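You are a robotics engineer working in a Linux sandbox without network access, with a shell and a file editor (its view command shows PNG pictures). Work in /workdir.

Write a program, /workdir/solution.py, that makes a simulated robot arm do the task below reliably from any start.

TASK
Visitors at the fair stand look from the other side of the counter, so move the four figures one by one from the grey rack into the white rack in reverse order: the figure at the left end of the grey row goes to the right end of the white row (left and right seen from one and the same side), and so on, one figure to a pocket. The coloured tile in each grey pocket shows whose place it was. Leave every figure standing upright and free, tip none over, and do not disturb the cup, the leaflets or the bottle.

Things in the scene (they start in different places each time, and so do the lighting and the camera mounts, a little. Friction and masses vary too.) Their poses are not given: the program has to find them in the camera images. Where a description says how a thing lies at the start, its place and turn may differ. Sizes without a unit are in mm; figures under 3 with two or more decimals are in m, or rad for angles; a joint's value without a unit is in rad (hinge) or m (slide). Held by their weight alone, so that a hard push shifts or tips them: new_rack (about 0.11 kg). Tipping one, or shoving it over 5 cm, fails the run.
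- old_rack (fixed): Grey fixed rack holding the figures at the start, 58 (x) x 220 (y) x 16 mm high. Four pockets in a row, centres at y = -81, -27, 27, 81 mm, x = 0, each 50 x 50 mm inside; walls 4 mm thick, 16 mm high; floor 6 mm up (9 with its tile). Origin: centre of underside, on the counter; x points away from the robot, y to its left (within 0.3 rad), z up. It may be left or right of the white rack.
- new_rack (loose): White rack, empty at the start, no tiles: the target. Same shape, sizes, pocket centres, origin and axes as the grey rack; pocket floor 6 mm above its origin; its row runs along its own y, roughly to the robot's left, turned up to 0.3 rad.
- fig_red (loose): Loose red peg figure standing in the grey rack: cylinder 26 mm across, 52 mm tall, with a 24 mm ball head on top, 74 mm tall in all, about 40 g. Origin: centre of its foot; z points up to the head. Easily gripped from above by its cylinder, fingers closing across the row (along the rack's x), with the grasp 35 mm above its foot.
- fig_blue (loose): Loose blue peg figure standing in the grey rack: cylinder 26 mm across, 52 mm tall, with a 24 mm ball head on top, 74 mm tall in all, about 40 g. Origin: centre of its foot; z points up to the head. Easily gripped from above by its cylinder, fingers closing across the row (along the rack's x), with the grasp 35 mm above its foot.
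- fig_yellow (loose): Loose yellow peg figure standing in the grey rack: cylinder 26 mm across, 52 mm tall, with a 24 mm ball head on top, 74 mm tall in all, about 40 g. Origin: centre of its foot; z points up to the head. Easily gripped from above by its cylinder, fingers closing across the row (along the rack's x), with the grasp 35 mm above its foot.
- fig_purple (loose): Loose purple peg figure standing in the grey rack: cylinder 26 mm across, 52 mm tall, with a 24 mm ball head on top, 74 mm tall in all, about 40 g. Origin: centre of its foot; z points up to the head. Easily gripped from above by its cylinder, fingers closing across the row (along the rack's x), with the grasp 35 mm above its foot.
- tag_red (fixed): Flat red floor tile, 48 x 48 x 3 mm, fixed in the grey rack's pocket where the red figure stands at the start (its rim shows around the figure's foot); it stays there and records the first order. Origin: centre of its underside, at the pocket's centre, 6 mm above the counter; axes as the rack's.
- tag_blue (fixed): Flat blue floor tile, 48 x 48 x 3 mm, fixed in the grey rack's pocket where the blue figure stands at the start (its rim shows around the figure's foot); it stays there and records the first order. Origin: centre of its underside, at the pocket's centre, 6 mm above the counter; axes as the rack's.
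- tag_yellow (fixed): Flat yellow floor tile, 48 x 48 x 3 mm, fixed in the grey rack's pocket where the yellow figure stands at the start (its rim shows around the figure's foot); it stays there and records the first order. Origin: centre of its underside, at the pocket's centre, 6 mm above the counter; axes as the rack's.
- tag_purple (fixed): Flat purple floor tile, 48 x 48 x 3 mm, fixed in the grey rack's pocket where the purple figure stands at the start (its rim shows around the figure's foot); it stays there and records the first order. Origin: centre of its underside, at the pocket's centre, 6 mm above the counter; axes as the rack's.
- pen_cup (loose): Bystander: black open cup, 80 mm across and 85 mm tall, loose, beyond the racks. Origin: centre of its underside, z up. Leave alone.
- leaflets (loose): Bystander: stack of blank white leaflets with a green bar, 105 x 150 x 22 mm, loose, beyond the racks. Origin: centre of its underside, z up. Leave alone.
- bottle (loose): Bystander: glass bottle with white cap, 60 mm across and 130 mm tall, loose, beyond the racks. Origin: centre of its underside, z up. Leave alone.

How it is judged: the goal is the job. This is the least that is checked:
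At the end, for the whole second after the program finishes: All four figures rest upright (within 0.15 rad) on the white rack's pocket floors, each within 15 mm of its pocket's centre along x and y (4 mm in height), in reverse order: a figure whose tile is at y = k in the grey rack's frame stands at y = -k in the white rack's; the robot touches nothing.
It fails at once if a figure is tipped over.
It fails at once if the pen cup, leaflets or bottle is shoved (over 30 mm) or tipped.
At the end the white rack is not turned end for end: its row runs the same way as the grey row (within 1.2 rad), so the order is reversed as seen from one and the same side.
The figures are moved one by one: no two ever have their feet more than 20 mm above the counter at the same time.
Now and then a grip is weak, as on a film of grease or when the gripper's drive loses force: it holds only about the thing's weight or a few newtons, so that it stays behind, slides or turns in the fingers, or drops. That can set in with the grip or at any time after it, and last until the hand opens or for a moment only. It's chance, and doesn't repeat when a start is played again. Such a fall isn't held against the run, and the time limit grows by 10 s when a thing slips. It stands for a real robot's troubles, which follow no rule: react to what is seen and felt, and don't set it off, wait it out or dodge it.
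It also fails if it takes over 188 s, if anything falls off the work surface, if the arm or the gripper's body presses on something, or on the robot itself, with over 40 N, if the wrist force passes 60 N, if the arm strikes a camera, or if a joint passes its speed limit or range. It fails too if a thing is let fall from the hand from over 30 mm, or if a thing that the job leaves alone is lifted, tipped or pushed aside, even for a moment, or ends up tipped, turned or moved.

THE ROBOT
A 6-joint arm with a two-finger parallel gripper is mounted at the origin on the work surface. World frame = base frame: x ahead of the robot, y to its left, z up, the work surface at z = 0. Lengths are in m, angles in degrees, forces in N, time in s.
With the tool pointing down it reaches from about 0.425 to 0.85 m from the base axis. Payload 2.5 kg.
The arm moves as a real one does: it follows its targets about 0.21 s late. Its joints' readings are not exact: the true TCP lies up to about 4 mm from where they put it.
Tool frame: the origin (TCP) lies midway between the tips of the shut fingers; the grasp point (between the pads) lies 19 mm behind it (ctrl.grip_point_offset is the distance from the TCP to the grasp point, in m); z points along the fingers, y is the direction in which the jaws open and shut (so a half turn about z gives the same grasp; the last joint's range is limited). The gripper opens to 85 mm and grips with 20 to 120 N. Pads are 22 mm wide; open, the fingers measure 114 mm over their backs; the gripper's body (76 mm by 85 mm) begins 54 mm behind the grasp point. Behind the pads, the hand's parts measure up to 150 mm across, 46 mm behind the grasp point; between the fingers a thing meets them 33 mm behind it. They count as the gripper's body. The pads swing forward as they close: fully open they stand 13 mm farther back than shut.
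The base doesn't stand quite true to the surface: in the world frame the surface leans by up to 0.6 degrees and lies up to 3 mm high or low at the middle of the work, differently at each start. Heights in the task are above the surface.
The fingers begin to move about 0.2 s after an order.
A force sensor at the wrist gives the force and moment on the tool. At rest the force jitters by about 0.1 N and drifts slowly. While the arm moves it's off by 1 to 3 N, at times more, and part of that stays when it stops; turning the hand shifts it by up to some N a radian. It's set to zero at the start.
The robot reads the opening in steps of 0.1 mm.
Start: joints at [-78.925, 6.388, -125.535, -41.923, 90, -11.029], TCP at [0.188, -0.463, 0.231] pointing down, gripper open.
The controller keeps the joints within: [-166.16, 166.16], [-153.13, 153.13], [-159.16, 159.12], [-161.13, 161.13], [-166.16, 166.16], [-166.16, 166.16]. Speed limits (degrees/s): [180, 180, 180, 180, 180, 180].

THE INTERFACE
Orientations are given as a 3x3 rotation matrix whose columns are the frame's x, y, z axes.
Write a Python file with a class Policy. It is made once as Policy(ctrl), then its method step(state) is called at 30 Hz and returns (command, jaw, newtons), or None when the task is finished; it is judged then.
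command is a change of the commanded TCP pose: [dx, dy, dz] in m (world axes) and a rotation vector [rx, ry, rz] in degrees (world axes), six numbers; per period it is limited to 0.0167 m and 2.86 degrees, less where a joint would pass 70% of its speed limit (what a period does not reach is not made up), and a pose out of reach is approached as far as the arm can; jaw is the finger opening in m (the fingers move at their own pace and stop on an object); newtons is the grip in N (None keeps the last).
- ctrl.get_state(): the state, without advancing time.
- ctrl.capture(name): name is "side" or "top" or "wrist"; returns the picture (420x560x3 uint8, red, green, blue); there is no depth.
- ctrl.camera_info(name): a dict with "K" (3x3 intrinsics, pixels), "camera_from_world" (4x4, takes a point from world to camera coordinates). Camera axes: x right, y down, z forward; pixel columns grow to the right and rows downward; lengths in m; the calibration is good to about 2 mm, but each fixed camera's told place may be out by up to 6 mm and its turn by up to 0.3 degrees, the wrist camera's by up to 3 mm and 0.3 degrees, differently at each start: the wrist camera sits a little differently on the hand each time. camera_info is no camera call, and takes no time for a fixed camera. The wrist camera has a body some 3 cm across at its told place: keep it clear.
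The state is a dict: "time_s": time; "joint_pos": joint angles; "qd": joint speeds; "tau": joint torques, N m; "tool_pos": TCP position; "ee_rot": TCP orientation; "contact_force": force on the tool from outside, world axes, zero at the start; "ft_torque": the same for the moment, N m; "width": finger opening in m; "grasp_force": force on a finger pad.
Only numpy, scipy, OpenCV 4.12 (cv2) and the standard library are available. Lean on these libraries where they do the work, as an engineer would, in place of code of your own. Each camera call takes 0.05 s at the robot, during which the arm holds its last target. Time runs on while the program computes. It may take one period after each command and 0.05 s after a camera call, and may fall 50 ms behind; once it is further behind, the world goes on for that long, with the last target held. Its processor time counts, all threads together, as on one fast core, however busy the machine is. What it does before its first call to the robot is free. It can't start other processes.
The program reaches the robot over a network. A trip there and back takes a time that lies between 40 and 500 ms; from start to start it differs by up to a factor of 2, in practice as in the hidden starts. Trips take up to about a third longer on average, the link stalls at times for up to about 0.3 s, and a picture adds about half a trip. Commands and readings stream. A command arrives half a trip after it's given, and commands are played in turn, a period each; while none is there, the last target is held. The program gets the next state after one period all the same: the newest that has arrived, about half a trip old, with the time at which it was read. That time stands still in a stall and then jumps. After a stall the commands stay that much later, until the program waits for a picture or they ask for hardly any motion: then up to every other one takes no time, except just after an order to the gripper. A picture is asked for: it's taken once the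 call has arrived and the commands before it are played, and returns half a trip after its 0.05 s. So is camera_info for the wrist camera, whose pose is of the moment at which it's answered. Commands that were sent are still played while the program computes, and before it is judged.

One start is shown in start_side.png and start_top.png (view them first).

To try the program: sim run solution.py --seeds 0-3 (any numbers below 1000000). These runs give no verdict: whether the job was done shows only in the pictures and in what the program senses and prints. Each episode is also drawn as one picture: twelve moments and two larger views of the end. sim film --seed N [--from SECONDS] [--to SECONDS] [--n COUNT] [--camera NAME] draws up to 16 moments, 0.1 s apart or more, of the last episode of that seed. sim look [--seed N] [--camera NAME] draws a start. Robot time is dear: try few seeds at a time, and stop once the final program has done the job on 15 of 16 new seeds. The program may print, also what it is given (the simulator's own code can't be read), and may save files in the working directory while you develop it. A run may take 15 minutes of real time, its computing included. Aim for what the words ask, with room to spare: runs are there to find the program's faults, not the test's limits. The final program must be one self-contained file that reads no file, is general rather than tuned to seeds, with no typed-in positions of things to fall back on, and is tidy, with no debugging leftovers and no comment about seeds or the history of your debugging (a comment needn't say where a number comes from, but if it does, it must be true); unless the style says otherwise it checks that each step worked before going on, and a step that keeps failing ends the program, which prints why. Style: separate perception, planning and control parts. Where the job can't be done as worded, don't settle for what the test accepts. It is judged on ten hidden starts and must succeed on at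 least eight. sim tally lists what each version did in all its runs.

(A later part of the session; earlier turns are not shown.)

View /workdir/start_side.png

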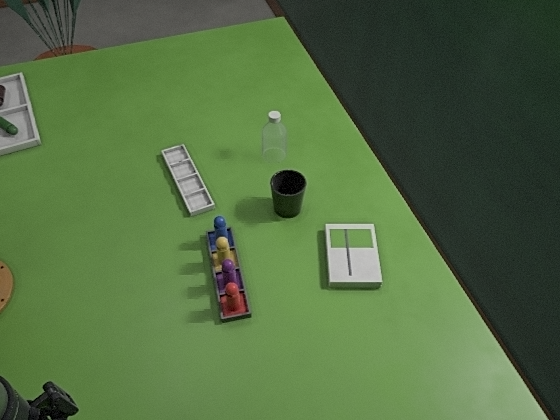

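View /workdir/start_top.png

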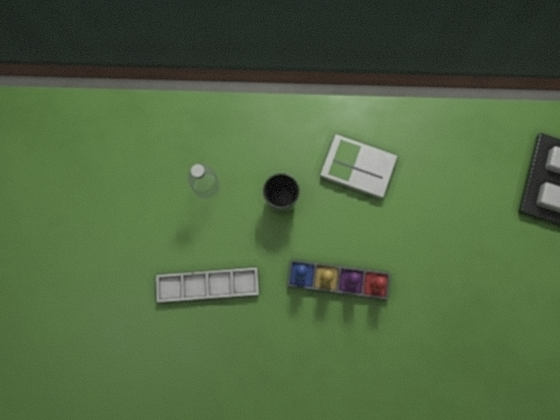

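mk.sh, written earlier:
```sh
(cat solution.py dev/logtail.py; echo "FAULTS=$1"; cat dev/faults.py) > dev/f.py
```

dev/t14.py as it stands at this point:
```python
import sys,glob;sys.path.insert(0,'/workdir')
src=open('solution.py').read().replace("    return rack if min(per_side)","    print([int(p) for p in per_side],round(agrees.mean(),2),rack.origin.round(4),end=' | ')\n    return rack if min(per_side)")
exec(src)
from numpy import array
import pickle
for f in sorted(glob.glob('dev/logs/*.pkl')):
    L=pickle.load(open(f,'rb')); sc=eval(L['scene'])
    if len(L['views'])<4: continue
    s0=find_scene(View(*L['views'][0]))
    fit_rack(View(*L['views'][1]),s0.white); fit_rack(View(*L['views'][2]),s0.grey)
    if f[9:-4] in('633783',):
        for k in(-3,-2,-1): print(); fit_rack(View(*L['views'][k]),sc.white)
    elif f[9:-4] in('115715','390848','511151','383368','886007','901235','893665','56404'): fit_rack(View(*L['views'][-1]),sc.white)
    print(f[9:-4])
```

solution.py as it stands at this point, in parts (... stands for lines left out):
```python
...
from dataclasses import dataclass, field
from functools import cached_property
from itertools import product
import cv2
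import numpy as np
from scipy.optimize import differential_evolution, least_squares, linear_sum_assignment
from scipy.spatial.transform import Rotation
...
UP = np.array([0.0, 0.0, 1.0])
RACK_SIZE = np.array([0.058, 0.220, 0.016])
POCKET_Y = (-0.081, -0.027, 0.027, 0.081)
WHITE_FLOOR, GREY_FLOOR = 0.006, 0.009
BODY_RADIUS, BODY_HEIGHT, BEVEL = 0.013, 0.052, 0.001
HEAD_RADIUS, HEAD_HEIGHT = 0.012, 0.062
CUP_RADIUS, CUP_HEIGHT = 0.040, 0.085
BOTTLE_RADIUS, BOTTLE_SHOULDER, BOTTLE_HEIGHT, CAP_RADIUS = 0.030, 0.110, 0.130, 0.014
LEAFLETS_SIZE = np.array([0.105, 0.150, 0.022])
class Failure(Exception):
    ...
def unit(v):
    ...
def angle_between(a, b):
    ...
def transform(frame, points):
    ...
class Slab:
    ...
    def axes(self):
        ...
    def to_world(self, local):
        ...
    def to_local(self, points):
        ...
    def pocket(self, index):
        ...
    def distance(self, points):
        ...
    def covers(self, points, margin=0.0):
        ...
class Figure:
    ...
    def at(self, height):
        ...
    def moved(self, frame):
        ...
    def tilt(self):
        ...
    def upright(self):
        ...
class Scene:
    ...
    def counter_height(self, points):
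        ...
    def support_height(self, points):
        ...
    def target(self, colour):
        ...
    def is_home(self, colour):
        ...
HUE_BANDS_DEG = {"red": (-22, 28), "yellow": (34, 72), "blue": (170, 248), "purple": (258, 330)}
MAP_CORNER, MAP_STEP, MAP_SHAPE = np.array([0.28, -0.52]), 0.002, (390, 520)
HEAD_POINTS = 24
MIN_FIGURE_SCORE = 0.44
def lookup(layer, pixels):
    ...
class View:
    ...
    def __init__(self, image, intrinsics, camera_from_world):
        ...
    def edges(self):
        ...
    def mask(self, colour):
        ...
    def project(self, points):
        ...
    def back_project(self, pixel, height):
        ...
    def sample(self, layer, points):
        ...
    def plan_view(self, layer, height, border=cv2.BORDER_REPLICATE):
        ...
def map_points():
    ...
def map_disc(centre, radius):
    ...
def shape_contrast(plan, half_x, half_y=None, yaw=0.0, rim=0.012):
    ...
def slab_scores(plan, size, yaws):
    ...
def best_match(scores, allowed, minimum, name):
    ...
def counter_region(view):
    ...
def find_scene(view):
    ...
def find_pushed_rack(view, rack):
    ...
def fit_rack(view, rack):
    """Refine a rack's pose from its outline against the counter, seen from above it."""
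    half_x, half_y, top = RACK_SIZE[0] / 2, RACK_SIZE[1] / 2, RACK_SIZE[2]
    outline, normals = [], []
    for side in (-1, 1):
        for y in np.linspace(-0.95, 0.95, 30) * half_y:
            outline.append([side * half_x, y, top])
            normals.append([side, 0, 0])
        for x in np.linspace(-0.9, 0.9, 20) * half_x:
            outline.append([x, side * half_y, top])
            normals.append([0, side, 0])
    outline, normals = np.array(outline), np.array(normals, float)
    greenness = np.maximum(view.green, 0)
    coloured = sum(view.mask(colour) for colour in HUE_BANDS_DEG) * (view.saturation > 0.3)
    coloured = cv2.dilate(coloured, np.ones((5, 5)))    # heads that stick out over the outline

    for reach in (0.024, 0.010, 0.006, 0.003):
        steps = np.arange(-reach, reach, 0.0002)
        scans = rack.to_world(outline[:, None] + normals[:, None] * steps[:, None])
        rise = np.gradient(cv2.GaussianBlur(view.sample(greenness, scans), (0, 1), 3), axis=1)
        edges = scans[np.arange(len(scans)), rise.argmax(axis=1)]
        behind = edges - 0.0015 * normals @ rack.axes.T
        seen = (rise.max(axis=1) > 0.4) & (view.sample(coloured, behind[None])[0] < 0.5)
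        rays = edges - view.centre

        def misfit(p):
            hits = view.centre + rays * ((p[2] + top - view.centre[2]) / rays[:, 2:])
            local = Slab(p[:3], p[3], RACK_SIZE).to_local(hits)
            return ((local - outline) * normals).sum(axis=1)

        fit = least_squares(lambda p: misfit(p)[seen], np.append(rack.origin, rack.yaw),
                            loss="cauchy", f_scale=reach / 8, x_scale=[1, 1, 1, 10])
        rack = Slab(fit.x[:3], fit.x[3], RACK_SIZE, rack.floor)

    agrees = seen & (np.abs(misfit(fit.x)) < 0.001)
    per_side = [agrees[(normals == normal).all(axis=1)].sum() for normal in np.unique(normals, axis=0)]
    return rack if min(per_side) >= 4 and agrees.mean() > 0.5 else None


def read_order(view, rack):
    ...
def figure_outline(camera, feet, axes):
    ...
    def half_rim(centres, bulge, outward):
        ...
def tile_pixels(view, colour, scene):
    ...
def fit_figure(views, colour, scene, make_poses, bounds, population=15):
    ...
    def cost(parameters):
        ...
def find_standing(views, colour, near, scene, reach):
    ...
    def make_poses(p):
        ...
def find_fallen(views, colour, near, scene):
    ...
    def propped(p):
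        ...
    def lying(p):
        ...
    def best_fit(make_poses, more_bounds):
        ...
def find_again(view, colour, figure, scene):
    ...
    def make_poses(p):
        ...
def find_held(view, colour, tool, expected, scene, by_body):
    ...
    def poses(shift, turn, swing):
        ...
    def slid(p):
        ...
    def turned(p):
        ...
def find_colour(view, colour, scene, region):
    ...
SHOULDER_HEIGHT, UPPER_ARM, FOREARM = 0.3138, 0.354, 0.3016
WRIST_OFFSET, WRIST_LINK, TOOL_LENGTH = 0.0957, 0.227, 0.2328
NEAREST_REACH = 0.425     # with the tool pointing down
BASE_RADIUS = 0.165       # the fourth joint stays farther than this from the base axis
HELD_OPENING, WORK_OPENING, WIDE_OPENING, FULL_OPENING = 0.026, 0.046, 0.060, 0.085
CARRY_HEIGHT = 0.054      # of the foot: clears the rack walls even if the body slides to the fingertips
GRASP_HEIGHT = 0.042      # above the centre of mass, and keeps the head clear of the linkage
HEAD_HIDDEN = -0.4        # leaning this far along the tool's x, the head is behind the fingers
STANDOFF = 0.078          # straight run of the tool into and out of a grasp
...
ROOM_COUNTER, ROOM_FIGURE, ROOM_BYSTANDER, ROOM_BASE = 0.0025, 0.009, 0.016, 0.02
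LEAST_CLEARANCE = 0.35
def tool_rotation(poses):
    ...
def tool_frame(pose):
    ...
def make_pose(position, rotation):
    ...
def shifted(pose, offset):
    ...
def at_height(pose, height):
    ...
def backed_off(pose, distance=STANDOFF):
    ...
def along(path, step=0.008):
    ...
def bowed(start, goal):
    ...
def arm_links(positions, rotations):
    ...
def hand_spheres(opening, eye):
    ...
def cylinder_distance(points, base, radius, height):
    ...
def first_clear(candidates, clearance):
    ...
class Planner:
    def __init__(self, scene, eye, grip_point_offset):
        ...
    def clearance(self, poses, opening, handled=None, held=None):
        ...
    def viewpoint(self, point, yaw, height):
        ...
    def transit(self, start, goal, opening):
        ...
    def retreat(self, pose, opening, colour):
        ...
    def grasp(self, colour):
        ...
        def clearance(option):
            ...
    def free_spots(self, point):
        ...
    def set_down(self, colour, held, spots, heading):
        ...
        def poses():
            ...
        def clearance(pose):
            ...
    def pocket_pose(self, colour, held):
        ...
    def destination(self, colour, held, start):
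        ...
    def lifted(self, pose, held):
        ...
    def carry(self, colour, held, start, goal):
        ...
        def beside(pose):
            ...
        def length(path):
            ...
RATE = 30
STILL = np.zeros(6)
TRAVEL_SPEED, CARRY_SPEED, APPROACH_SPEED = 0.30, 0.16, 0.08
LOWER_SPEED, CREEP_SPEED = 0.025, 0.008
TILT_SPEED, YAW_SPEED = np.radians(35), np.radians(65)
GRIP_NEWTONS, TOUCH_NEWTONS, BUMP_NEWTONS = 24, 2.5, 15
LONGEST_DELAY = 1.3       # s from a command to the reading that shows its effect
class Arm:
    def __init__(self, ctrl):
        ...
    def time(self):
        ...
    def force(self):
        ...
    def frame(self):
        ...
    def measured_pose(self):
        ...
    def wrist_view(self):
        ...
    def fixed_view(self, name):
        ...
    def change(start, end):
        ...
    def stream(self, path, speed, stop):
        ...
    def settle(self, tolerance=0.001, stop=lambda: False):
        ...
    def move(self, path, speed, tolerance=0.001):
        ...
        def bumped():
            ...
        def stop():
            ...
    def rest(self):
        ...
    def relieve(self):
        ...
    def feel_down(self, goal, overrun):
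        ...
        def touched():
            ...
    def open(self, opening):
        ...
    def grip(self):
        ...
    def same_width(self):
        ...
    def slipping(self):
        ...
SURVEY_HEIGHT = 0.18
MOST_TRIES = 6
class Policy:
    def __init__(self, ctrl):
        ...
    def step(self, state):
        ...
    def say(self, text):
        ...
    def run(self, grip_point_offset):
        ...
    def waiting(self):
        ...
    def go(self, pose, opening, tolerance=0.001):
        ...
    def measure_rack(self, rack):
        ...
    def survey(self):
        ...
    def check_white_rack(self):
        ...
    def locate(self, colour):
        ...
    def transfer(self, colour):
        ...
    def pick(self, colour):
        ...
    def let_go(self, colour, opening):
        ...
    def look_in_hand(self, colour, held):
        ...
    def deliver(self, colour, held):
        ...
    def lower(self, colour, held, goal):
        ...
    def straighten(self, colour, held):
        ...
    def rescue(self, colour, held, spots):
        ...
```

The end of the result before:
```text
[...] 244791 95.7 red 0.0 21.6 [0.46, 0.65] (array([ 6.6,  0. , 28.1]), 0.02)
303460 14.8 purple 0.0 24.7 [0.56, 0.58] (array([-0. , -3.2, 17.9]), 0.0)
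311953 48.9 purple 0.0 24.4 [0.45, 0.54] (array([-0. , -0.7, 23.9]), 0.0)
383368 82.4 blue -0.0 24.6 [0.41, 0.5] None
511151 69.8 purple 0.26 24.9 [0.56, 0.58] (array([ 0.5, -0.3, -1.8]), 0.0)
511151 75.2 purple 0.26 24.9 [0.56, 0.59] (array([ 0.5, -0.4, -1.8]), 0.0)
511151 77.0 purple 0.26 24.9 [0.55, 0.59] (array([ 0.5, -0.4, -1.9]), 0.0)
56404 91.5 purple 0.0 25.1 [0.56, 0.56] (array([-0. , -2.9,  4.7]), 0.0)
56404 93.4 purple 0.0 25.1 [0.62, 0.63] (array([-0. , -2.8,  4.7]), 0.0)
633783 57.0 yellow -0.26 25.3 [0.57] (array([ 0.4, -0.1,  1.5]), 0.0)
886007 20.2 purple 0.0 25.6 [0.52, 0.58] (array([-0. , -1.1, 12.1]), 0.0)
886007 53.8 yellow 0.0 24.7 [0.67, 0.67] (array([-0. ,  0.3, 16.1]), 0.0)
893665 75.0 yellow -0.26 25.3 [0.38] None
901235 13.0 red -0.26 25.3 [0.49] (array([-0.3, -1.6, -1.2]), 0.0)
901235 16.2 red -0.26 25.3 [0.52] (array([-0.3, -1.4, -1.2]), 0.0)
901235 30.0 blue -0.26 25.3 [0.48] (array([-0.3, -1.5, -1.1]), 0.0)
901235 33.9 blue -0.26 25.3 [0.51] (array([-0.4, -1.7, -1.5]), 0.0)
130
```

```bash
cd /workdir; cat > dev/t16.py <<'E'
src=open('solution.py').read().replace("        rack = Slab(fit.x[:3], fit.x[3], RACK_SIZE, rack.floor)\n","        rack = Slab(fit.x[:3], fit.x[3], RACK_SIZE, rack.floor); print(reach,rack.origin[2].round(4),np.where(seen,misfit(fit.x)*1000,np.nan)[80:],(misfit(fit.x)*1000)[:30:6],(misfit(fit.x)*1000)[50:80:6])\n")
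exec(src)
from numpy import array
import pickle
np.set_printoptions(precision=1,suppress=True,linewidth=220)
L=pickle.load(open('dev/logs/633783.pkl','rb')); sc=eval(L['scene'])
fit_rack(View(*L['views'][-3]),sc.white)
cv2.imwrite('m.png',cv2.resize(L['views'][-3][0][250:370,200:330,::-1],None,fx=7,fy=7))
E
python3 dev/t16.py
```

View /workdir/m.png

```text
0.024 -0.0043 [-0.5 -0.7 -0.7 -0.5  nan  nan  nan  nan  nan  nan  nan  nan  nan  nan  nan  nan -0.1  0.1 -0.3 -0.7] [0.1 0.1 0.4 0.4 0.3] [0.4 0.3 0.3 0.4 0.4]
0.01 -0.0044 [-0.6 -0.6 -0.6 -0.6  nan  nan  nan  nan  nan  nan  nan  nan  nan  nan  nan  nan -0.2  0.  -0.4 -0.6] [0.2 0.2 0.4 0.4 0.2] [0.4 0.2 0.4 0.4 0.4]
0.006 -0.0043 [-0.7 -0.7 -0.7 -0.7  nan  nan  nan  nan  nan  nan  nan  nan  nan  nan  nan  nan -0.3  0.1 -0.5 -0.7] [0.  0.2 0.4 0.4 0.4] [0.4 0.2 0.4 0.4 0.4]
0.003 -0.0006 [-3.3 -3.3 -3.3 -3.3  nan  nan  nan  nan  nan  nan  nan  nan  nan  nan  nan  nan -2.9 -2.7 -3.1 -3.5] [-0.2 -0.2  0.   0.1 -0.1] [ 0.1 -0.1  0.1  0.   0. ]
```

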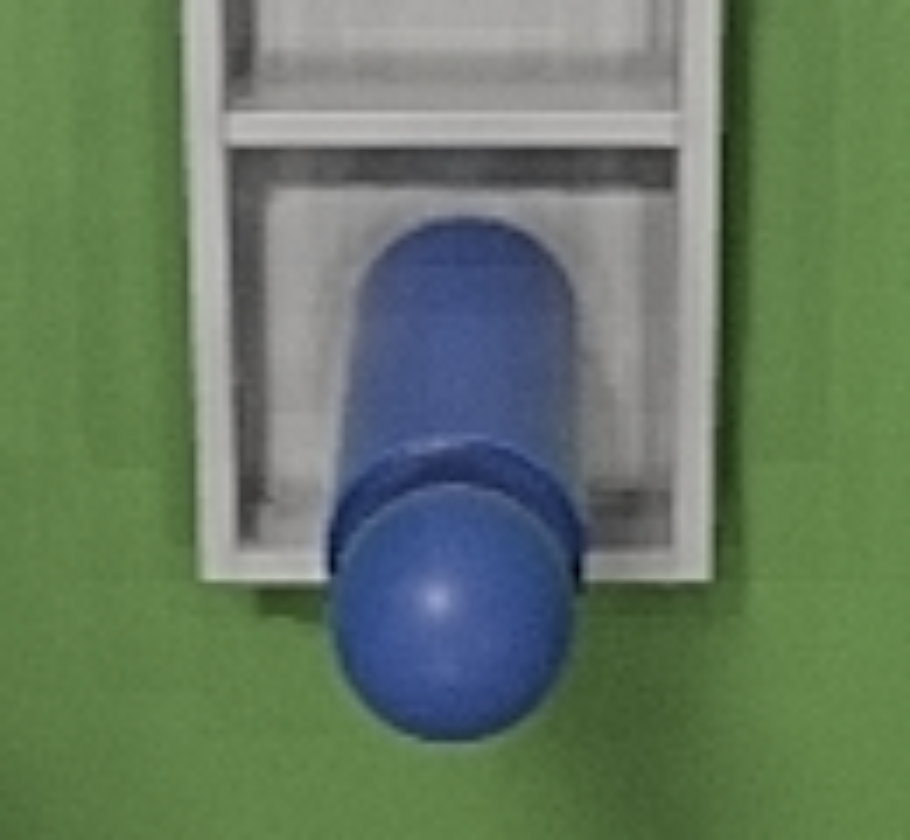

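```bash
cd /workdir; python3 - <<'E'
s=open('solution.py').read()
def R(a,b):
    global s
    assert s.count(a)==1,(a,s.count(a)); s=s.replace(a,b)
R('''        def misfit(p):
''','''        def misfit(p):
            """p holds the origin, the yaw, and how far blur pushes all edges outward."""
''')
R("            return ((local - outline) * normals).sum(axis=1)\n","            return ((local - outline) * normals).sum(axis=1) - p[4]\n")
R('''np.append(rack.origin, rack.yaw),
                            loss="cauchy", f_scale=reach / 8, x_scale=[1, 1, 1, 10])''','''[*rack.origin, rack.yaw, 0],
                            loss="cauchy", f_scale=reach / 6, x_scale=[1, 1, 1, 10, 1])''')
R("    return rack if min(per_side) >= 4 and agrees.mean() > 0.5 else None","    return rack if min(per_side) >= 3 and agrees.mean() > 0.5 and abs(fit.x[4]) < 0.001 else None")
R("(0.024, 0.010, 0.006, 0.003)","(0.024, 0.008, 0.004)")
R("np.linspace(-0.9, 0.9, 20) * half_x","np.linspace(-0.92, 0.92, 24) * half_x")
open('solution.py','w').write(s)
E
sed -i "s/round(agrees.mean(),2),/round(fit.x[4]*1e3,2),/" dev/t14.py; python3 dev/t14.py | cut -c1-200;  sh dev/mk.sh "{1:('open',2,0.2,0.2,0.03),3:('open',2,1.5,0.12,0.027),5:('open',1,0.3,1.0,0.027)}"; sim run dev/f.py --seeds 30
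```

```text
[30, 24, 24, 30] 0.37 [ 0.5192  0.1277 -0.0071] | [29, 24, 8, 30] -0.14 [ 0.5422 -0.1806 -0.0054] | 106056
[30, 24, 24, 30] 0.2 [ 0.4068 -0.2574  0.0045] | [30, 24, 9, 30] 0.08 [0.5114 0.2235 0.0008] | [30, 24, 10, 30] 0.2 [ 0.4069 -0.2575  0.0045] | 115715
[30, 24, 24, 30] 0.21 [ 0.4068 -0.2574  0.0045] | [30, 24, 9, 30] 0.02 [0.5114 0.2233 0.0011] | 195985
[30, 24, 24, 30] 0.32 [ 0.5191  0.1276 -0.0069] | [29, 24, 7, 30] -0.18 [ 0.5422 -0.1807 -0.0054] | 244791
[30, 24, 24, 30] 0.34 [5.012e-01 1.644e-01 3.000e-04] | [30, 24, 10, 30] 0.14 [ 0.5472 -0.1873 -0.0021] | 303460
[30, 24, 24, 30] 0.37 [ 0.5192  0.1277 -0.0071] | [29, 24, 8, 30] -0.07 [ 0.5423 -0.1806 -0.0061] | 311953
[30, 24, 24, 30] 0.4 [ 0.6258 -0.2515 -0.0014] | [27, 24, 11, 28] 0.02 [ 0.6308  0.2772 -0.0036] | [30, 24, 10, 30] 0.33 [ 0.6259 -0.2512 -0.0013] | 383368
[30, 24, 24, 30] 0.38 [ 0.6187  0.1497 -0.0044] | [30, 24, 9, 30] 0.1 [ 0.4305 -0.0731 -0.0024] | [30, 24, 10, 30] 0.34 [ 0.6186  0.1495 -0.0044] | 390848
[30, 24, 24, 30] 0.34 [ 0.424  -0.2587  0.0006] | [30, 24, 12, 30] 0.07 [ 0.5877  0.2533 -0.0028] | [30, 24, 10, 30] 0.27 [ 0.4241 -0.259   0.0009] | 511151
[30, 24, 24, 30] 0.37 [5.012e-01 1.644e-01 1.000e-04] | [30, 24, 10, 30] 0.16 [ 0.5472 -0.1873 -0.0021] | [30, 24, 12, 30] 0.29 [5.018e-01 1.645e-01 2.000e-04] | 56404
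[30, 24, 24, 30] 0.5 [ 0.6257 -0.2514 -0.0017] | [29, 24, 11, 29] 0.08 [ 0.6308  0.2772 -0.0037] | 599812
[30, 24, 24, 30] 0.61 [ 0.6374  0.1857 -0.007 ] | [30, 24, 11, 30] 0.5 [ 0.4319 -0.107  -0.0065] | 
[30, 24, 10, 30] 0.65 [ 0.6374  0.1858 -0.0072] | 
[30, 24, 11, 30] 0.65 [ 0.6374  0.1853 -0.0067] | 
[30, 24, 10, 30] 0.71 [ 0.6375  0.1851 -0.0072] | 633783
[30, 24, 24, 30] 0.37 [ 0.5192  0.1276 -0.0072] | [29, 24, 8, 30] -0.1 [ 0.5422 -0.1807 -0.0058] | [30, 24, 11, 30] 0.3 [ 0.5192  0.1274 -0.0069] | 886007
[30, 24, 24, 30] 0.56 [ 0.3506  0.275  -0.0093] | [30, 24, 10, 30] 0.29 [ 0.444  -0.2564 -0.0053] | [30, 24, 10, 30] 0.51 [ 0.3506  0.2749 -0.0093] | 893665
[30, 24, 24, 30] 0.24 [ 0.4002 -0.1418  0.0005] | [30, 24, 9, 30] 0.23 [ 0.4478  0.1846 -0.0037] | [30, 24, 10, 30] 0.29 [ 4.002e-01 -1.416e-01 -3.000e-04] | 901235
[30, 24, 24, 30] 0.37 [ 0.6186  0.1497 -0.0044] | [30, 24, 9, 30] 0.12 [ 0.4305 -0.0732 -0.0023] | 971168
seed 30: ran (137.55 s, 5.49 s of it while the program computed)
  peaks (forces smoothed over 0.04 s; joint_speed as a share of its limit): {'wrist_N': 11.73, 'joint_speed': 0.39}
  printed:
       9.2 s  grey row, right to left: blue, yellow, red, purple
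      17.4 s  the blue figure has dropped
      24.1 s  found the blue figure fallen over
      48.9 s  the blue figure stands in its pocket
      59.6 s  the yellow figure has dropped
      67.0 s  found the yellow figure standing
      86.1 s  the yellow figure stands in its pocket
      93.6 s  the red figure is slipping; setting it down
     116.4 s  the red figure stands in its pocket
     133.2 s  the purple figure stands in its pocket
     135.8 s  done: all four figures stand in the white rack in reverse order
    racks [ 0.4319 -0.107  -0.0066] 0.06 [ 0.6373  0.1856 -0.0068] -0.23
    {'red': [1.5, -0.6, 0.0], 'purple': [1.7, -0.9, 0.0], 'blue': [3.2, -0.8, 0.0], 'yellow': [-1.1, -0.4, 0.0]}
    /workdir/dev/logs/415360.pkl
seed 30 drawn, picture: /workdir/pics/film_31_30.png
1 run
```

```bash
cd /workdir; sed -i 's/abs(fit.x\[4\]) < 0.001 else/abs(fit.x[4]) < 0.0015 else/' solution.py; python3 -m pyflakes solution.py 2>&1 | head; awk 'length>120{print FNR}' solution.py; sim run solution.py --seeds 1000-1007
```

```text
seed 1000: ran (83.41 s, 2.61 s of it while the program computed)
  peaks (forces smoothed over 0.04 s; joint_speed as a share of its limit): {'wrist_N': 17.56, 'joint_speed': 0.35}
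  printed:
       7.8 s  grey row, right to left: red, blue, yellow, purple
      25.1 s  the red figure stands in its pocket
      42.3 s  the blue figure stands in its pocket
      60.3 s  the yellow figure stands in its pocket
      79.0 s  the purple figure stands in its pocket
      81.8 s  done: all four figures stand in the white rack in reverse order
seed 1001: ran (97.94 s, 3.55 s of it while the program computed)
  peaks (forces smoothed over 0.04 s; joint_speed as a share of its limit): {'wrist_N': 14.38, 'joint_speed': 0.38}
  printed:
       9.2 s  grey row, right to left: yellow, blue, red, purple
      28.3 s  the yellow figure stands in its pocket
      48.0 s  the blue figure stands in its pocket
      66.8 s  the red figure stands in its pocket
      73.1 s  the purple figure has slid down; standing it where it is
      93.5 s  the purple figure stands in its pocket
      96.3 s  done: all four figures stand in the white rack in reverse order
seed 1002: ran (91.48 s, 3.3 s of it while the program computed)
  peaks (forces smoothed over 0.04 s; joint_speed as a share of its limit): {'wrist_N': 13.26, 'joint_speed': 0.32}
  printed:
       8.3 s  grey row, right to left: yellow, purple, blue, red
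      26.9 s  the yellow figure stands in its pocket
      46.0 s  the purple figure stands in its pocket
      65.8 s  the blue figure stands in its pocket
      87.1 s  the red figure stands in its pocket
      89.8 s  done: all four figures stand in the white rack in reverse order
seed 1003: ran (79.43 s, 3.12 s of it while the program computed)
  peaks (forces smoothed over 0.04 s; joint_speed as a share of its limit): {'wrist_N': 10.45, 'joint_speed': 0.23}
  printed:
       8.6 s  grey row, right to left: purple, red, yellow, blue
      25.7 s  the purple figure stands in its pocket
      43.5 s  the red figure stands in its pocket
      59.9 s  the yellow figure stands in its pocket
      75.4 s  the blue figure stands in its pocket
      77.8 s  done: all four figures stand in the white rack in reverse order
seed 1004: ran (87.72 s, 3.03 s of it while the program computed)
  peaks (forces smoothed over 0.04 s; joint_speed as a share of its limit): {'wrist_N': 9.98, 'joint_speed': 0.23}
  printed:
       9.3 s  grey row, right to left: blue, red, yellow, purple
      27.8 s  the blue figure stands in its pocket
      47.1 s  the red figure stands in its pocket
      65.8 s  the yellow figure stands in its pocket
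      83.6 s  the purple figure stands in its pocket
      86.1 s  done: all four figures stand in the white rack in reverse order
seed 1005: ran (98.05 s, 3.09 s of it while the program computed)
  peaks (forces smoothed over 0.04 s; joint_speed as a share of its limit): {'wrist_N': 12.05, 'joint_speed': 0.24}
  printed:
      10.4 s  grey row, right to left: blue, purple, red, yellow
      30.9 s  the blue figure stands in its pocket
      52.8 s  the purple figure stands in its pocket
      73.4 s  the red figure stands in its pocket
      93.7 s  the yellow figure stands in its pocket
      96.4 s  done: all four figures stand in the white rack in reverse order
seed 1006: ran (80.7 s, 3.15 s of it while the program computed)
  peaks (forces smoothed over 0.04 s; joint_speed as a share of its limit): {'wrist_N': 12.86, 'joint_speed': 0.31}
  printed:
       7.3 s  grey row, right to left: yellow, purple, blue, red
      23.1 s  the yellow figure stands in its pocket
      39.8 s  the purple figure stands in its pocket
      57.6 s  the blue figure stands in its pocket
      76.6 s  the red figure stands in its pocket
      79.1 s  done: all four figures stand in the white rack in reverse order
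seed 1007: ran (79.92 s, 3.19 s of it while the program computed)
  peaks (forces smoothed over 0.04 s; joint_speed as a share of its limit): {'wrist_N': 17.42, 'joint_speed': 0.35}
  printed:
       7.0 s  grey row, right to left: blue, yellow, purple, red
      22.7 s  the blue figure stands in its pocket
      40.4 s  the yellow figure stands in its pocket
      57.8 s  the purple figure stands in its pocket
      76.0 s  the red figure stands in its pocket
      78.4 s  done: all four figures stand in the white rack in reverse order
seed 1000 drawn, picture: /workdir/pics/film_39_1000.png
seed 1001 drawn, picture: /workdir/pics/film_39_1001.png
seed 1002 drawn, picture: /workdir/pics/film_39_1002.png
seed 1003 drawn, picture: /workdir/pics/film_39_1003.png
seed 1004 drawn, picture: /workdir/pics/film_39_1004.png
seed 1005 drawn, picture: /workdir/pics/film_39_1005.png
seed 1006 drawn, picture: /workdir/pics/film_39_1006.png
seed 1007 drawn, picture: /workdir/pics/film_39_1007.png
8 run
```

```bash
cd /workdir; sim run solution.py --seeds 1008-1015 | grep -v "stands in its pocket\|drawn\|printed"; sim tally | tail -4; python3 - <<'E'
import cv2,glob,numpy as np
o=[]
for s in range(1000,1016):
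    im=cv2.imread(sorted(glob.glob(f'pics/film_*_{s}.png'))[-1])
    w=im[675:1125,150:450]; t=im[675+60:1125-40,660:1140]; t=cv2.resize(t,(617,450)); 
    o.append(cv2.putText(np.hstack([w,t]),str(s),(5,60),0,1.2,(255,255,255),3))
for k in(0,1): cv2.imwrite(f'e{k}.png',np.vstack([np.hstack(o[k*8+i:k*8+i+2]) for i in range(0,8,2)]))
E
```

View /workdir/e0.png

View /workdir/e1.png

```text
seed 1008: ran (77.07 s, 3.01 s of it while the program computed)
  peaks (forces smoothed over 0.04 s; joint_speed as a share of its limit): {'wrist_N': 13.41, 'joint_speed': 0.36}
       7.2 s  grey row, right to left: yellow, red, blue, purple
      75.5 s  done: all four figures stand in the white rack in reverse order
seed 1009: ran (80.23 s, 3.07 s of it while the program computed)
  peaks (forces smoothed over 0.04 s; joint_speed as a share of its limit): {'wrist_N': 9.42, 'joint_speed': 0.23}
       8.8 s  grey row, right to left: purple, blue, red, yellow
      78.7 s  done: all four figures stand in the white rack in reverse order
seed 1010: ran (94.76 s, 3.17 s of it while the program computed)
  peaks (forces smoothed over 0.04 s; joint_speed as a share of its limit): {'wrist_N': 13.08, 'joint_speed': 0.27}
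       7.6 s  grey row, right to left: blue, red, yellow, purple
      65.4 s  the purple figure is slipping; setting it down
      93.1 s  done: all four figures stand in the white rack in reverse order
seed 1011: ran (16.26 s, 1.0 s of it while the program computed)
  peaks (forces smoothed over 0.04 s; joint_speed as a share of its limit): {'wrist_N': 1.92, 'joint_speed': 0.37}
       8.4 s  grey row, right to left: purple, red, blue, yellow
      14.6 s  giving up: no clear path for the purple figure
seed 1012: ran (85.88 s, 2.73 s of it while the program computed)
  peaks (forces smoothed over 0.04 s; joint_speed as a share of its limit): {'wrist_N': 23.89, 'joint_speed': 0.36}
       9.0 s  grey row, right to left: purple, red, yellow, blue
      73.3 s  cannot make out the blue figure in the hand; going by feel
      84.3 s  done: all four figures stand in the white rack in reverse order
seed 1013: ran (80.3 s, 2.95 s of it while the program computed)
  peaks (forces smoothed over 0.04 s; joint_speed as a share of its limit): {'wrist_N': 13.04, 'joint_speed': 0.23}
       8.5 s  grey row, right to left: blue, red, yellow, purple
      78.7 s  done: all four figures stand in the white rack in reverse order
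seed 1014: ran (76.7 s, 2.74 s of it while the program computed)
  peaks (forces smoothed over 0.04 s; joint_speed as a share of its limit): {'wrist_N': 15.57, 'joint_speed': 0.29}
       6.8 s  grey row, right to left: purple, blue, red, yellow
      75.1 s  done: all four figures stand in the white rack in reverse order
seed 1015: ran (97.63 s, 3.5 s of it while the program computed)
  peaks (forces smoothed over 0.04 s; joint_speed as a share of its limit): {'wrist_N': 14.33, 'joint_speed': 0.33}
       7.2 s  grey row, right to left: purple, blue, yellow, red
      46.2 s  the yellow figure has slid down; standing it where it is
      54.6 s  the yellow figure has slid down; standing it where it is
      96.0 s  done: all four figures stand in the white rack in reverse order
8 run
version 15, dev/logged.py: 2 runs, on seeds 59,71; peak wrist force 21 N, highest fall 23 mm, largest shift of a thing to be left alone 0 mm
version 16, dev/f.py: 1 runs, on seeds 30; peak wrist force 6 N, highest fall 35 mm, largest shift of a thing to be left alone 0 mm
version 17, dev/f.py: 1 runs, on seeds 30; peak wrist force 12 N, highest fall 29 mm, largest shift of a thing to be left alone 0 mm
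version 18, solution.py as it stands: 16 runs, on seeds 1000-1015; peak wrist force 24 N, highest fall 0 mm, largest shift of a thing to be left alone 0 mm
```

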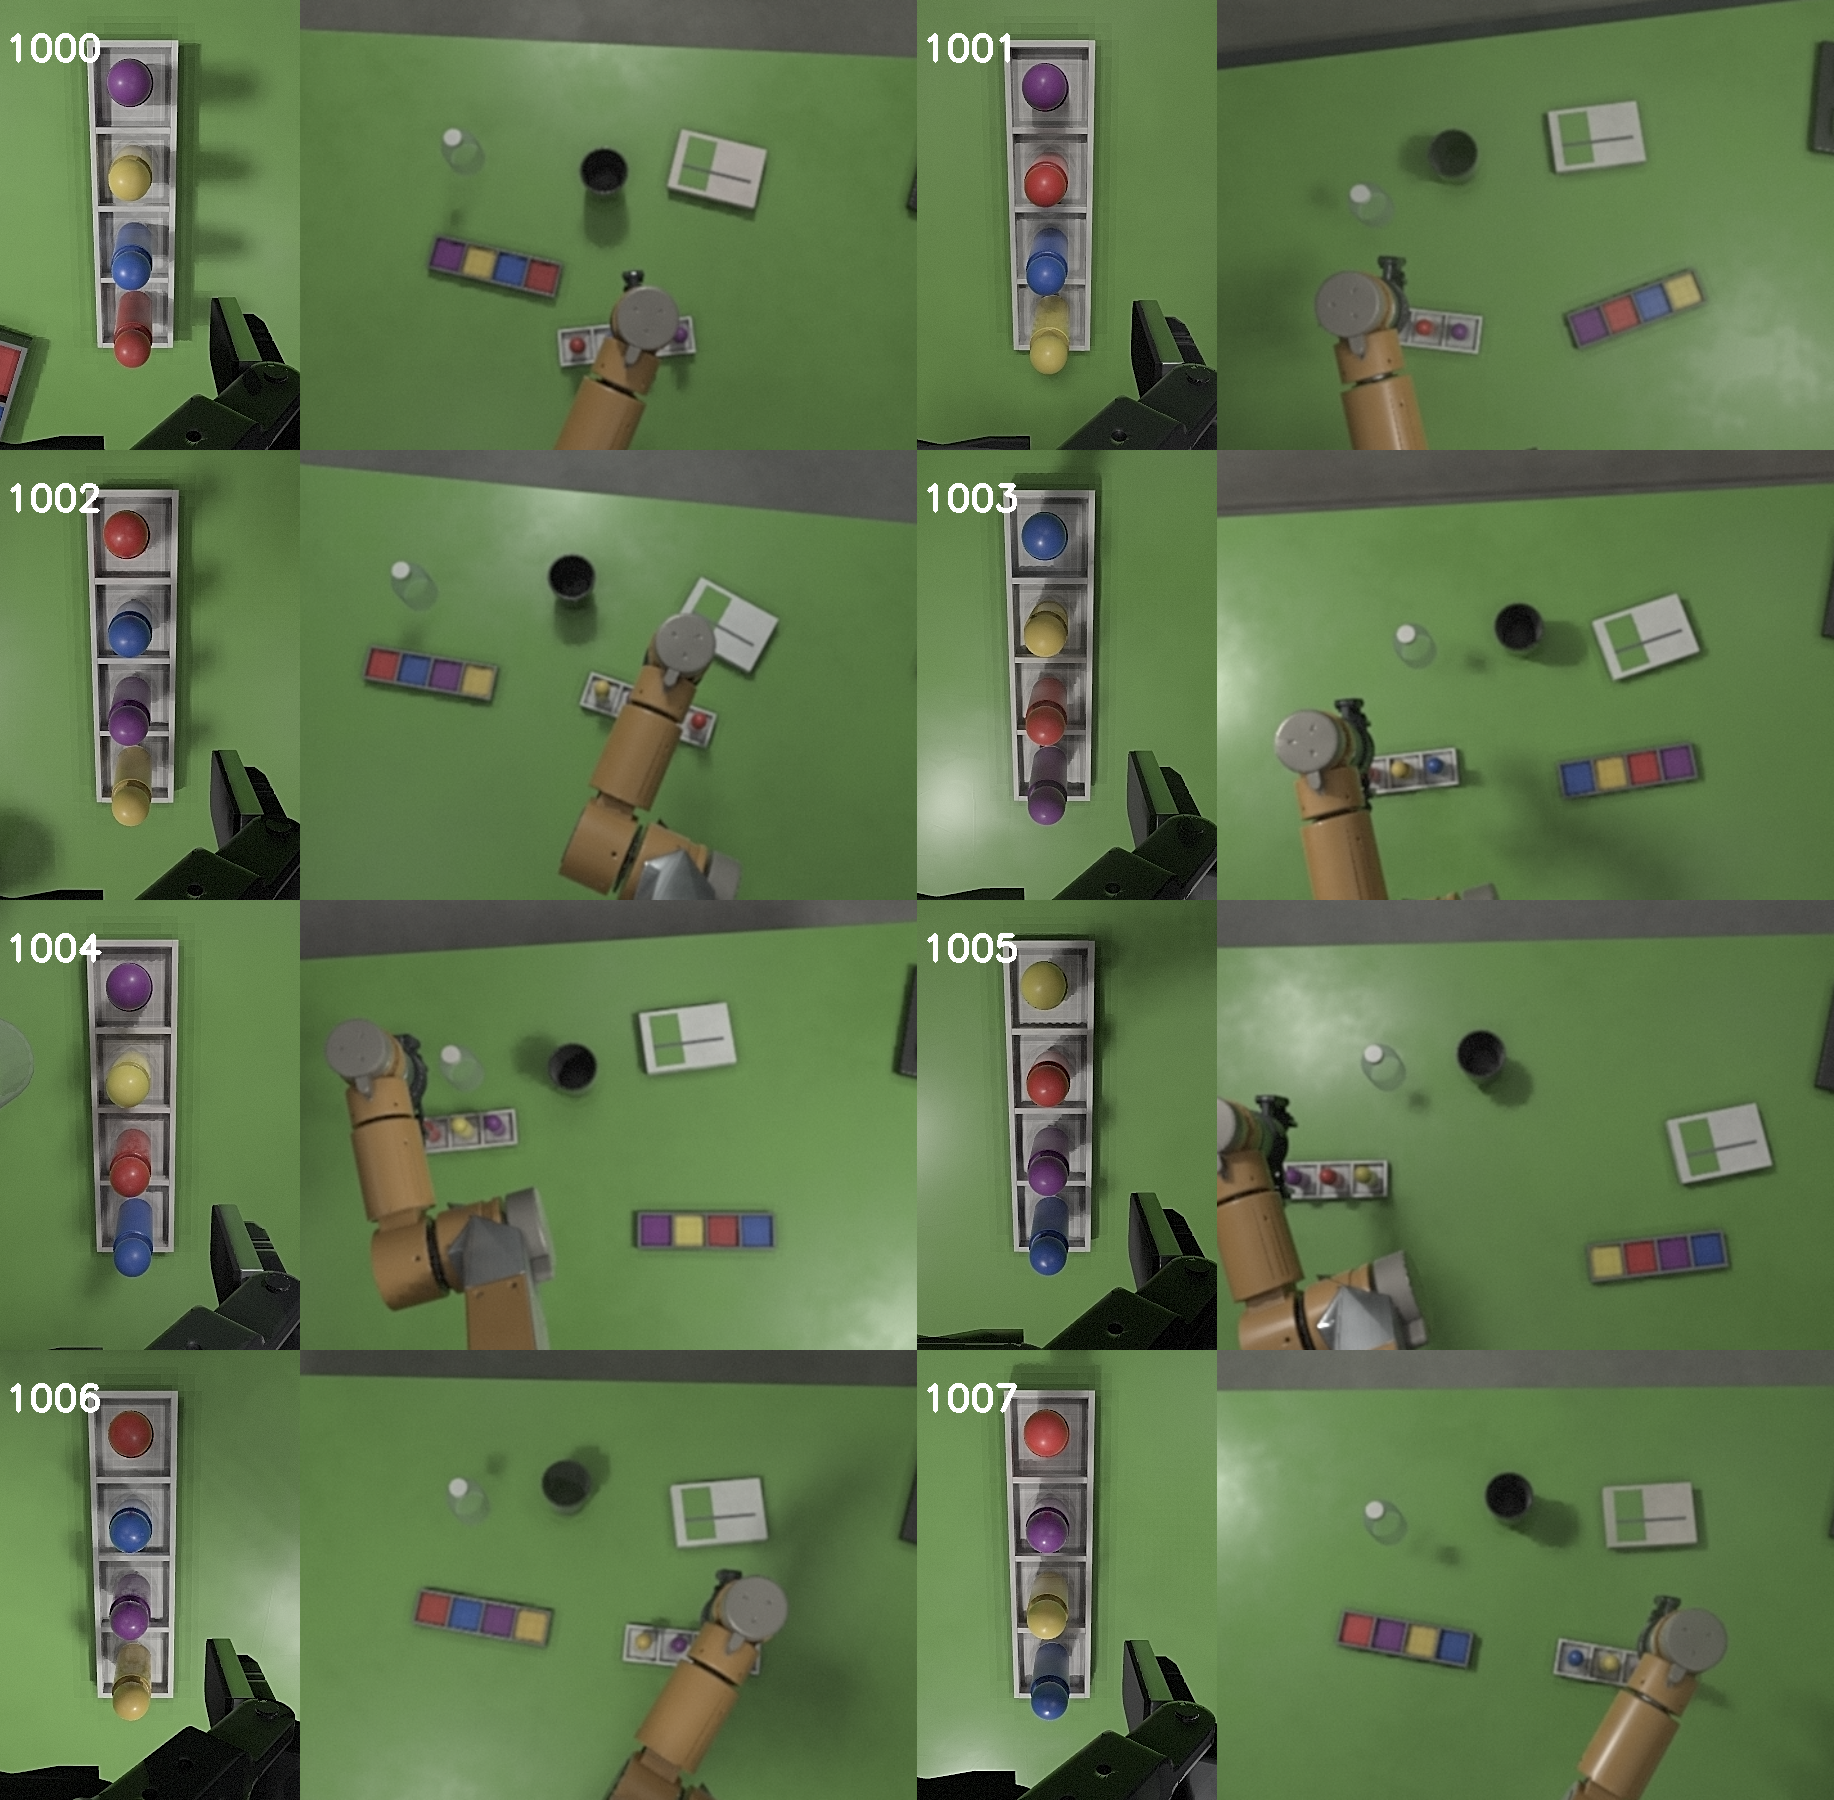

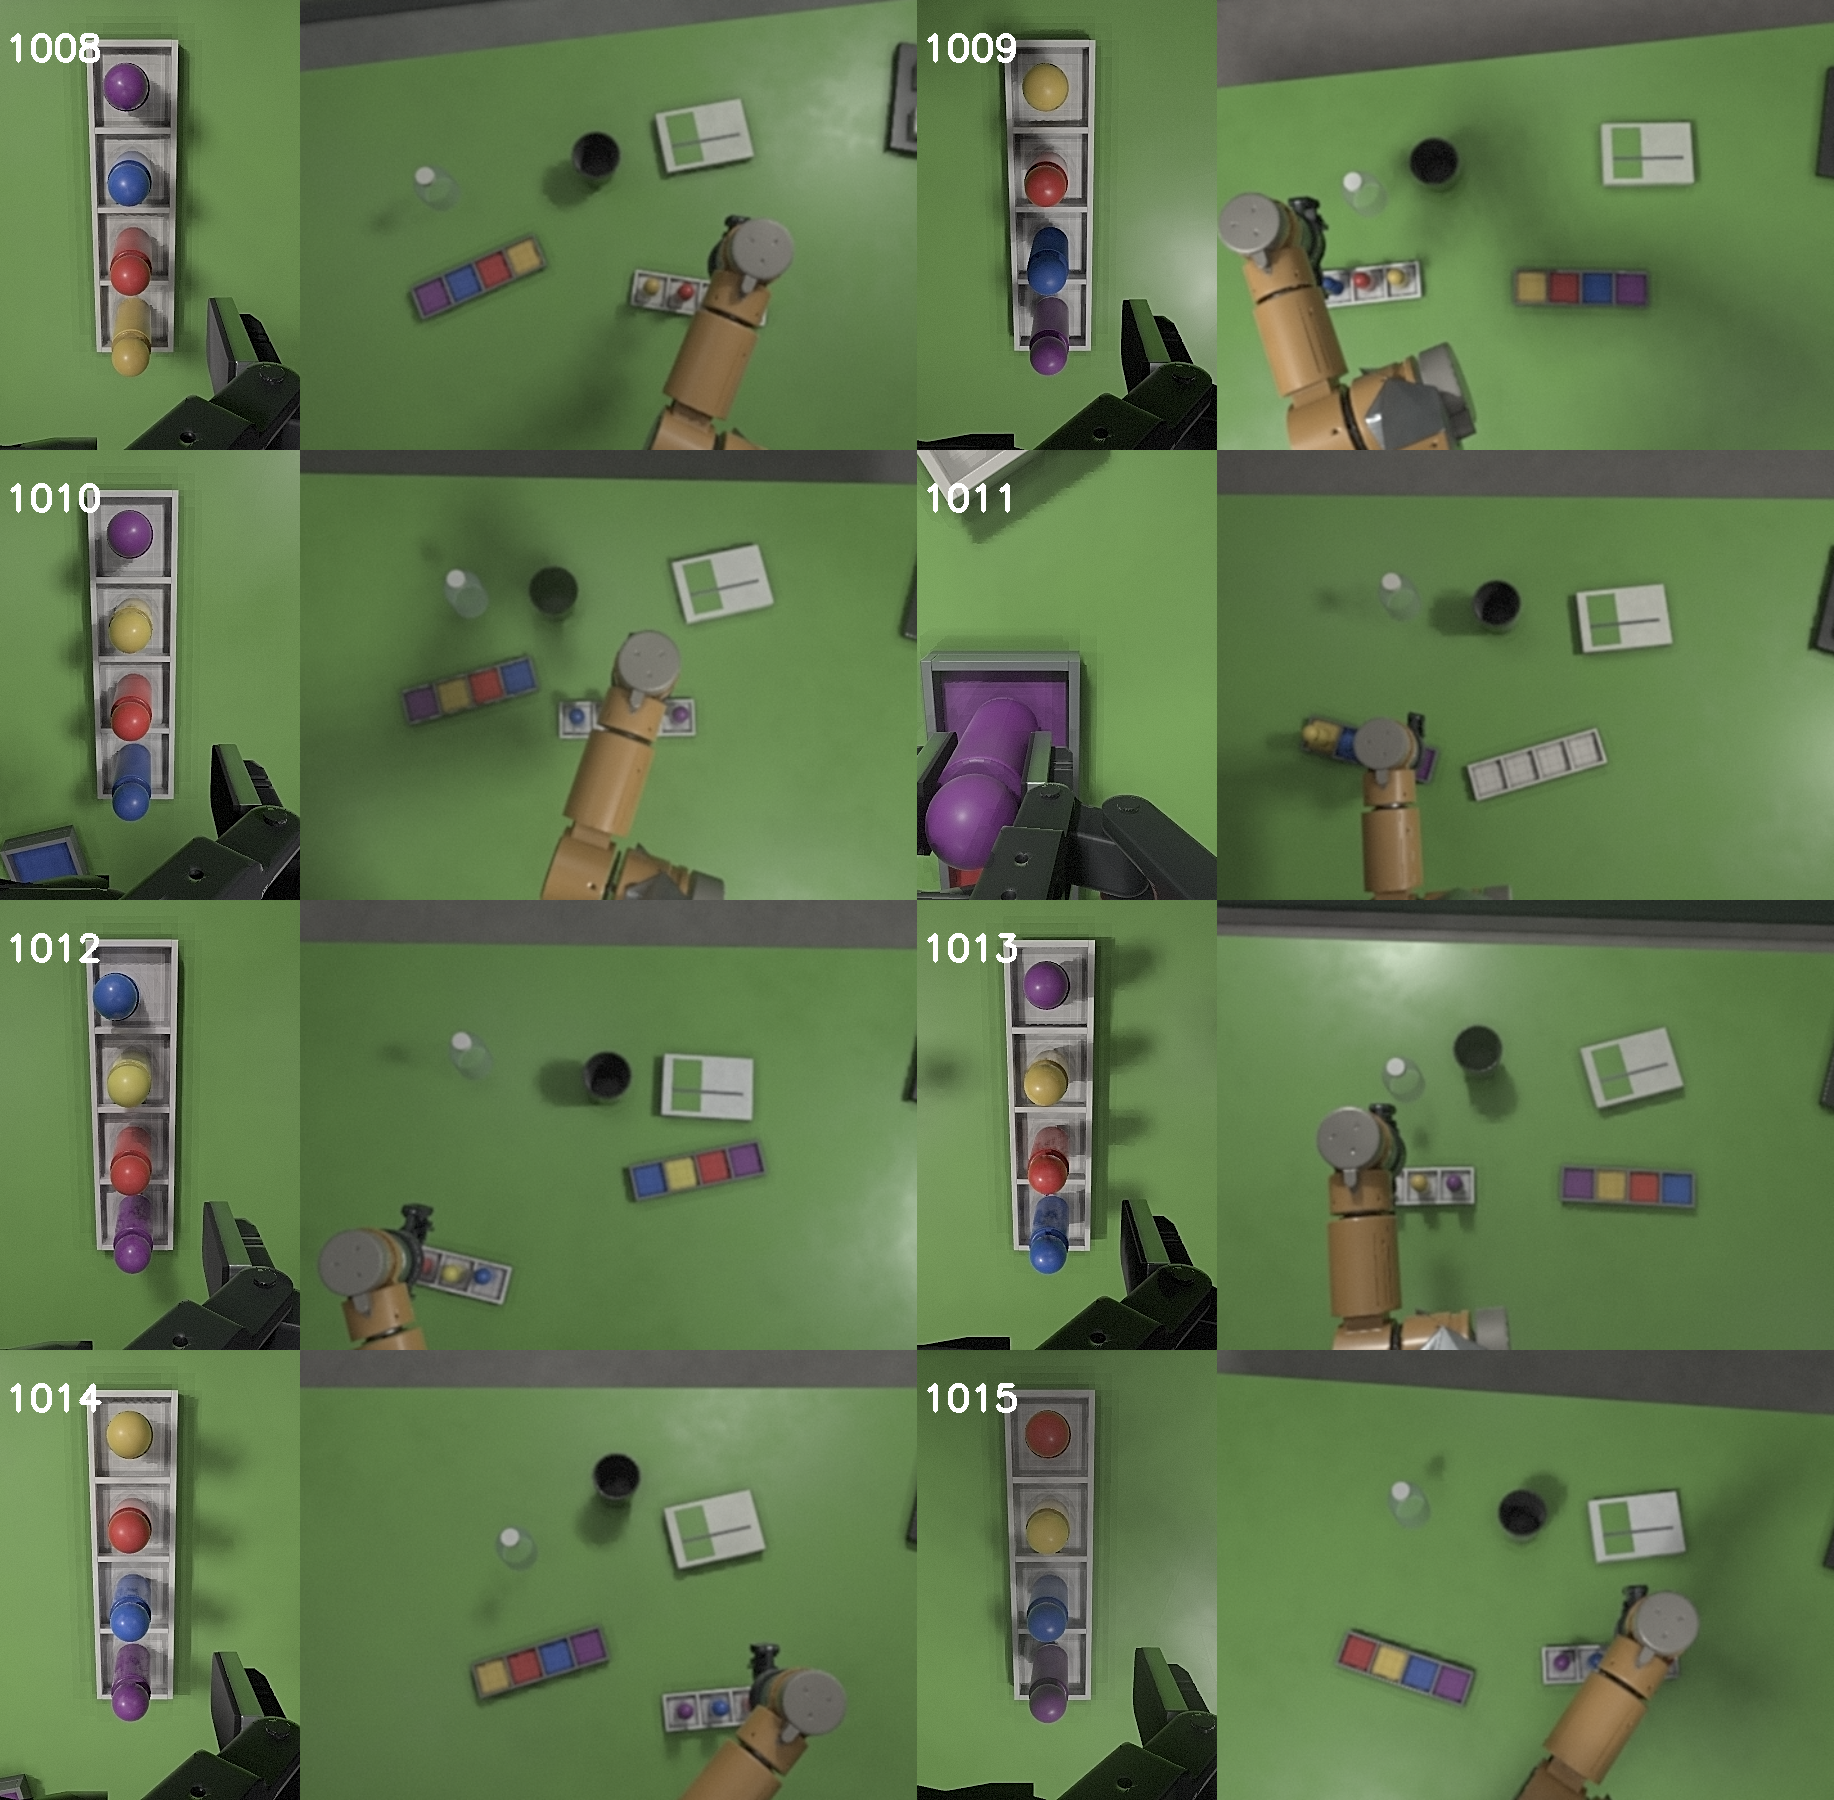

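```bash
cd /workdir; cp solution.py dev/v18.py; cat solution.py dev/logtail.py > dev/logged.py; sim run dev/logged.py --seeds 1011 | tee dev/o.txt; cat > dev/t17.py <<'E'
import sys,re;sys.path.insert(0,'.')
from solution import *
from numpy import array
import pickle
np.set_printoptions(precision=3,suppress=True,linewidth=200)
L=pickle.load(open(re.search(r'/workdir/dev/logs/\d+.pkl',open('dev/o.txt').read())[0],'rb')); sc=eval(L['scene']); P=Planner(sc,np.array([.0682,.0234,-.1434]),.0187)
st=L['states'][-1][1]; h=sc.figures['purple'].moved(np.linalg.inv(tool_frame(st))); print(st,h,sc.target('purple'),np.hypot(*sc.target('purple')[:2]))
g=P.pocket_pose('purple',h); print('pocket',g); g=P.lifted(P.destination('purple',h,st),h); print(g)
print([round(float(P.clearance(p,.026,'purple',h)),1) for p in along(bowed(st,g),.012)])
print(P.carry('purple',h,st,g))
E
python3 dev/t17.py
```

```text
seed 1011: ran (98.05 s, 3.35 s of it while the program computed)
  peaks (forces smoothed over 0.04 s; joint_speed as a share of its limit): {'wrist_N': 11.75, 'joint_speed': 0.45}
  printed:
       8.4 s  grey row, right to left: purple, red, blue, yellow
      25.5 s  the purple figure stands in its pocket
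      43.3 s  the red figure stands in its pocket
      62.3 s  the blue figure stands in its pocket
      69.4 s  the yellow figure is slipping; setting it down
      93.5 s  the yellow figure stands in its pocket
      96.3 s  done: all four figures stand in the white rack in reverse order
    racks [ 0.4956  0.2219 -0.0014] -0.25 [ 0.4731 -0.0527 -0.0013] 0.29
    {'red': [-0.1, -1.2, 0.0], 'yellow': [-1.0, -0.5, 0.0], 'blue': [-0.4, -1.5, 0.0], 'purple': [0.3, -0.5, 0.0]}
    /workdir/dev/logs/963982.pkl
seed 1011 drawn, picture: /workdir/pics/film_48_1011.png
1 run
[ 0.487 -0.057  0.18   0.     0.    -1.279] Figure(foot=array([-0.088,  0.012,  0.175]), axis=array([-0.,  0., -1.])) [0.45  0.025 0.005] 0.4504491916113688
pocket [ 0.487 -0.056  0.18  -0.     0.    -1.279]
[ 0.487 -0.056  0.228  0.     0.    -1.279]
[-5.6, -0.8, -0.8, 3.2, 3.2, 3.2, 3.2, 3.3]
Traceback (most recent call last):
  File "/workdir/dev/t17.py", line 10, in <module>
    print(P.carry('purple',h,st,g))
          ~~~~~~~^^^^^^^^^^^^^^^^^
  File "/workdir/solution.py", line 852, in carry
    raise Failure(f"no clear path for the {colour} figure")
solution.Failure: no clear path for the purple figure
```

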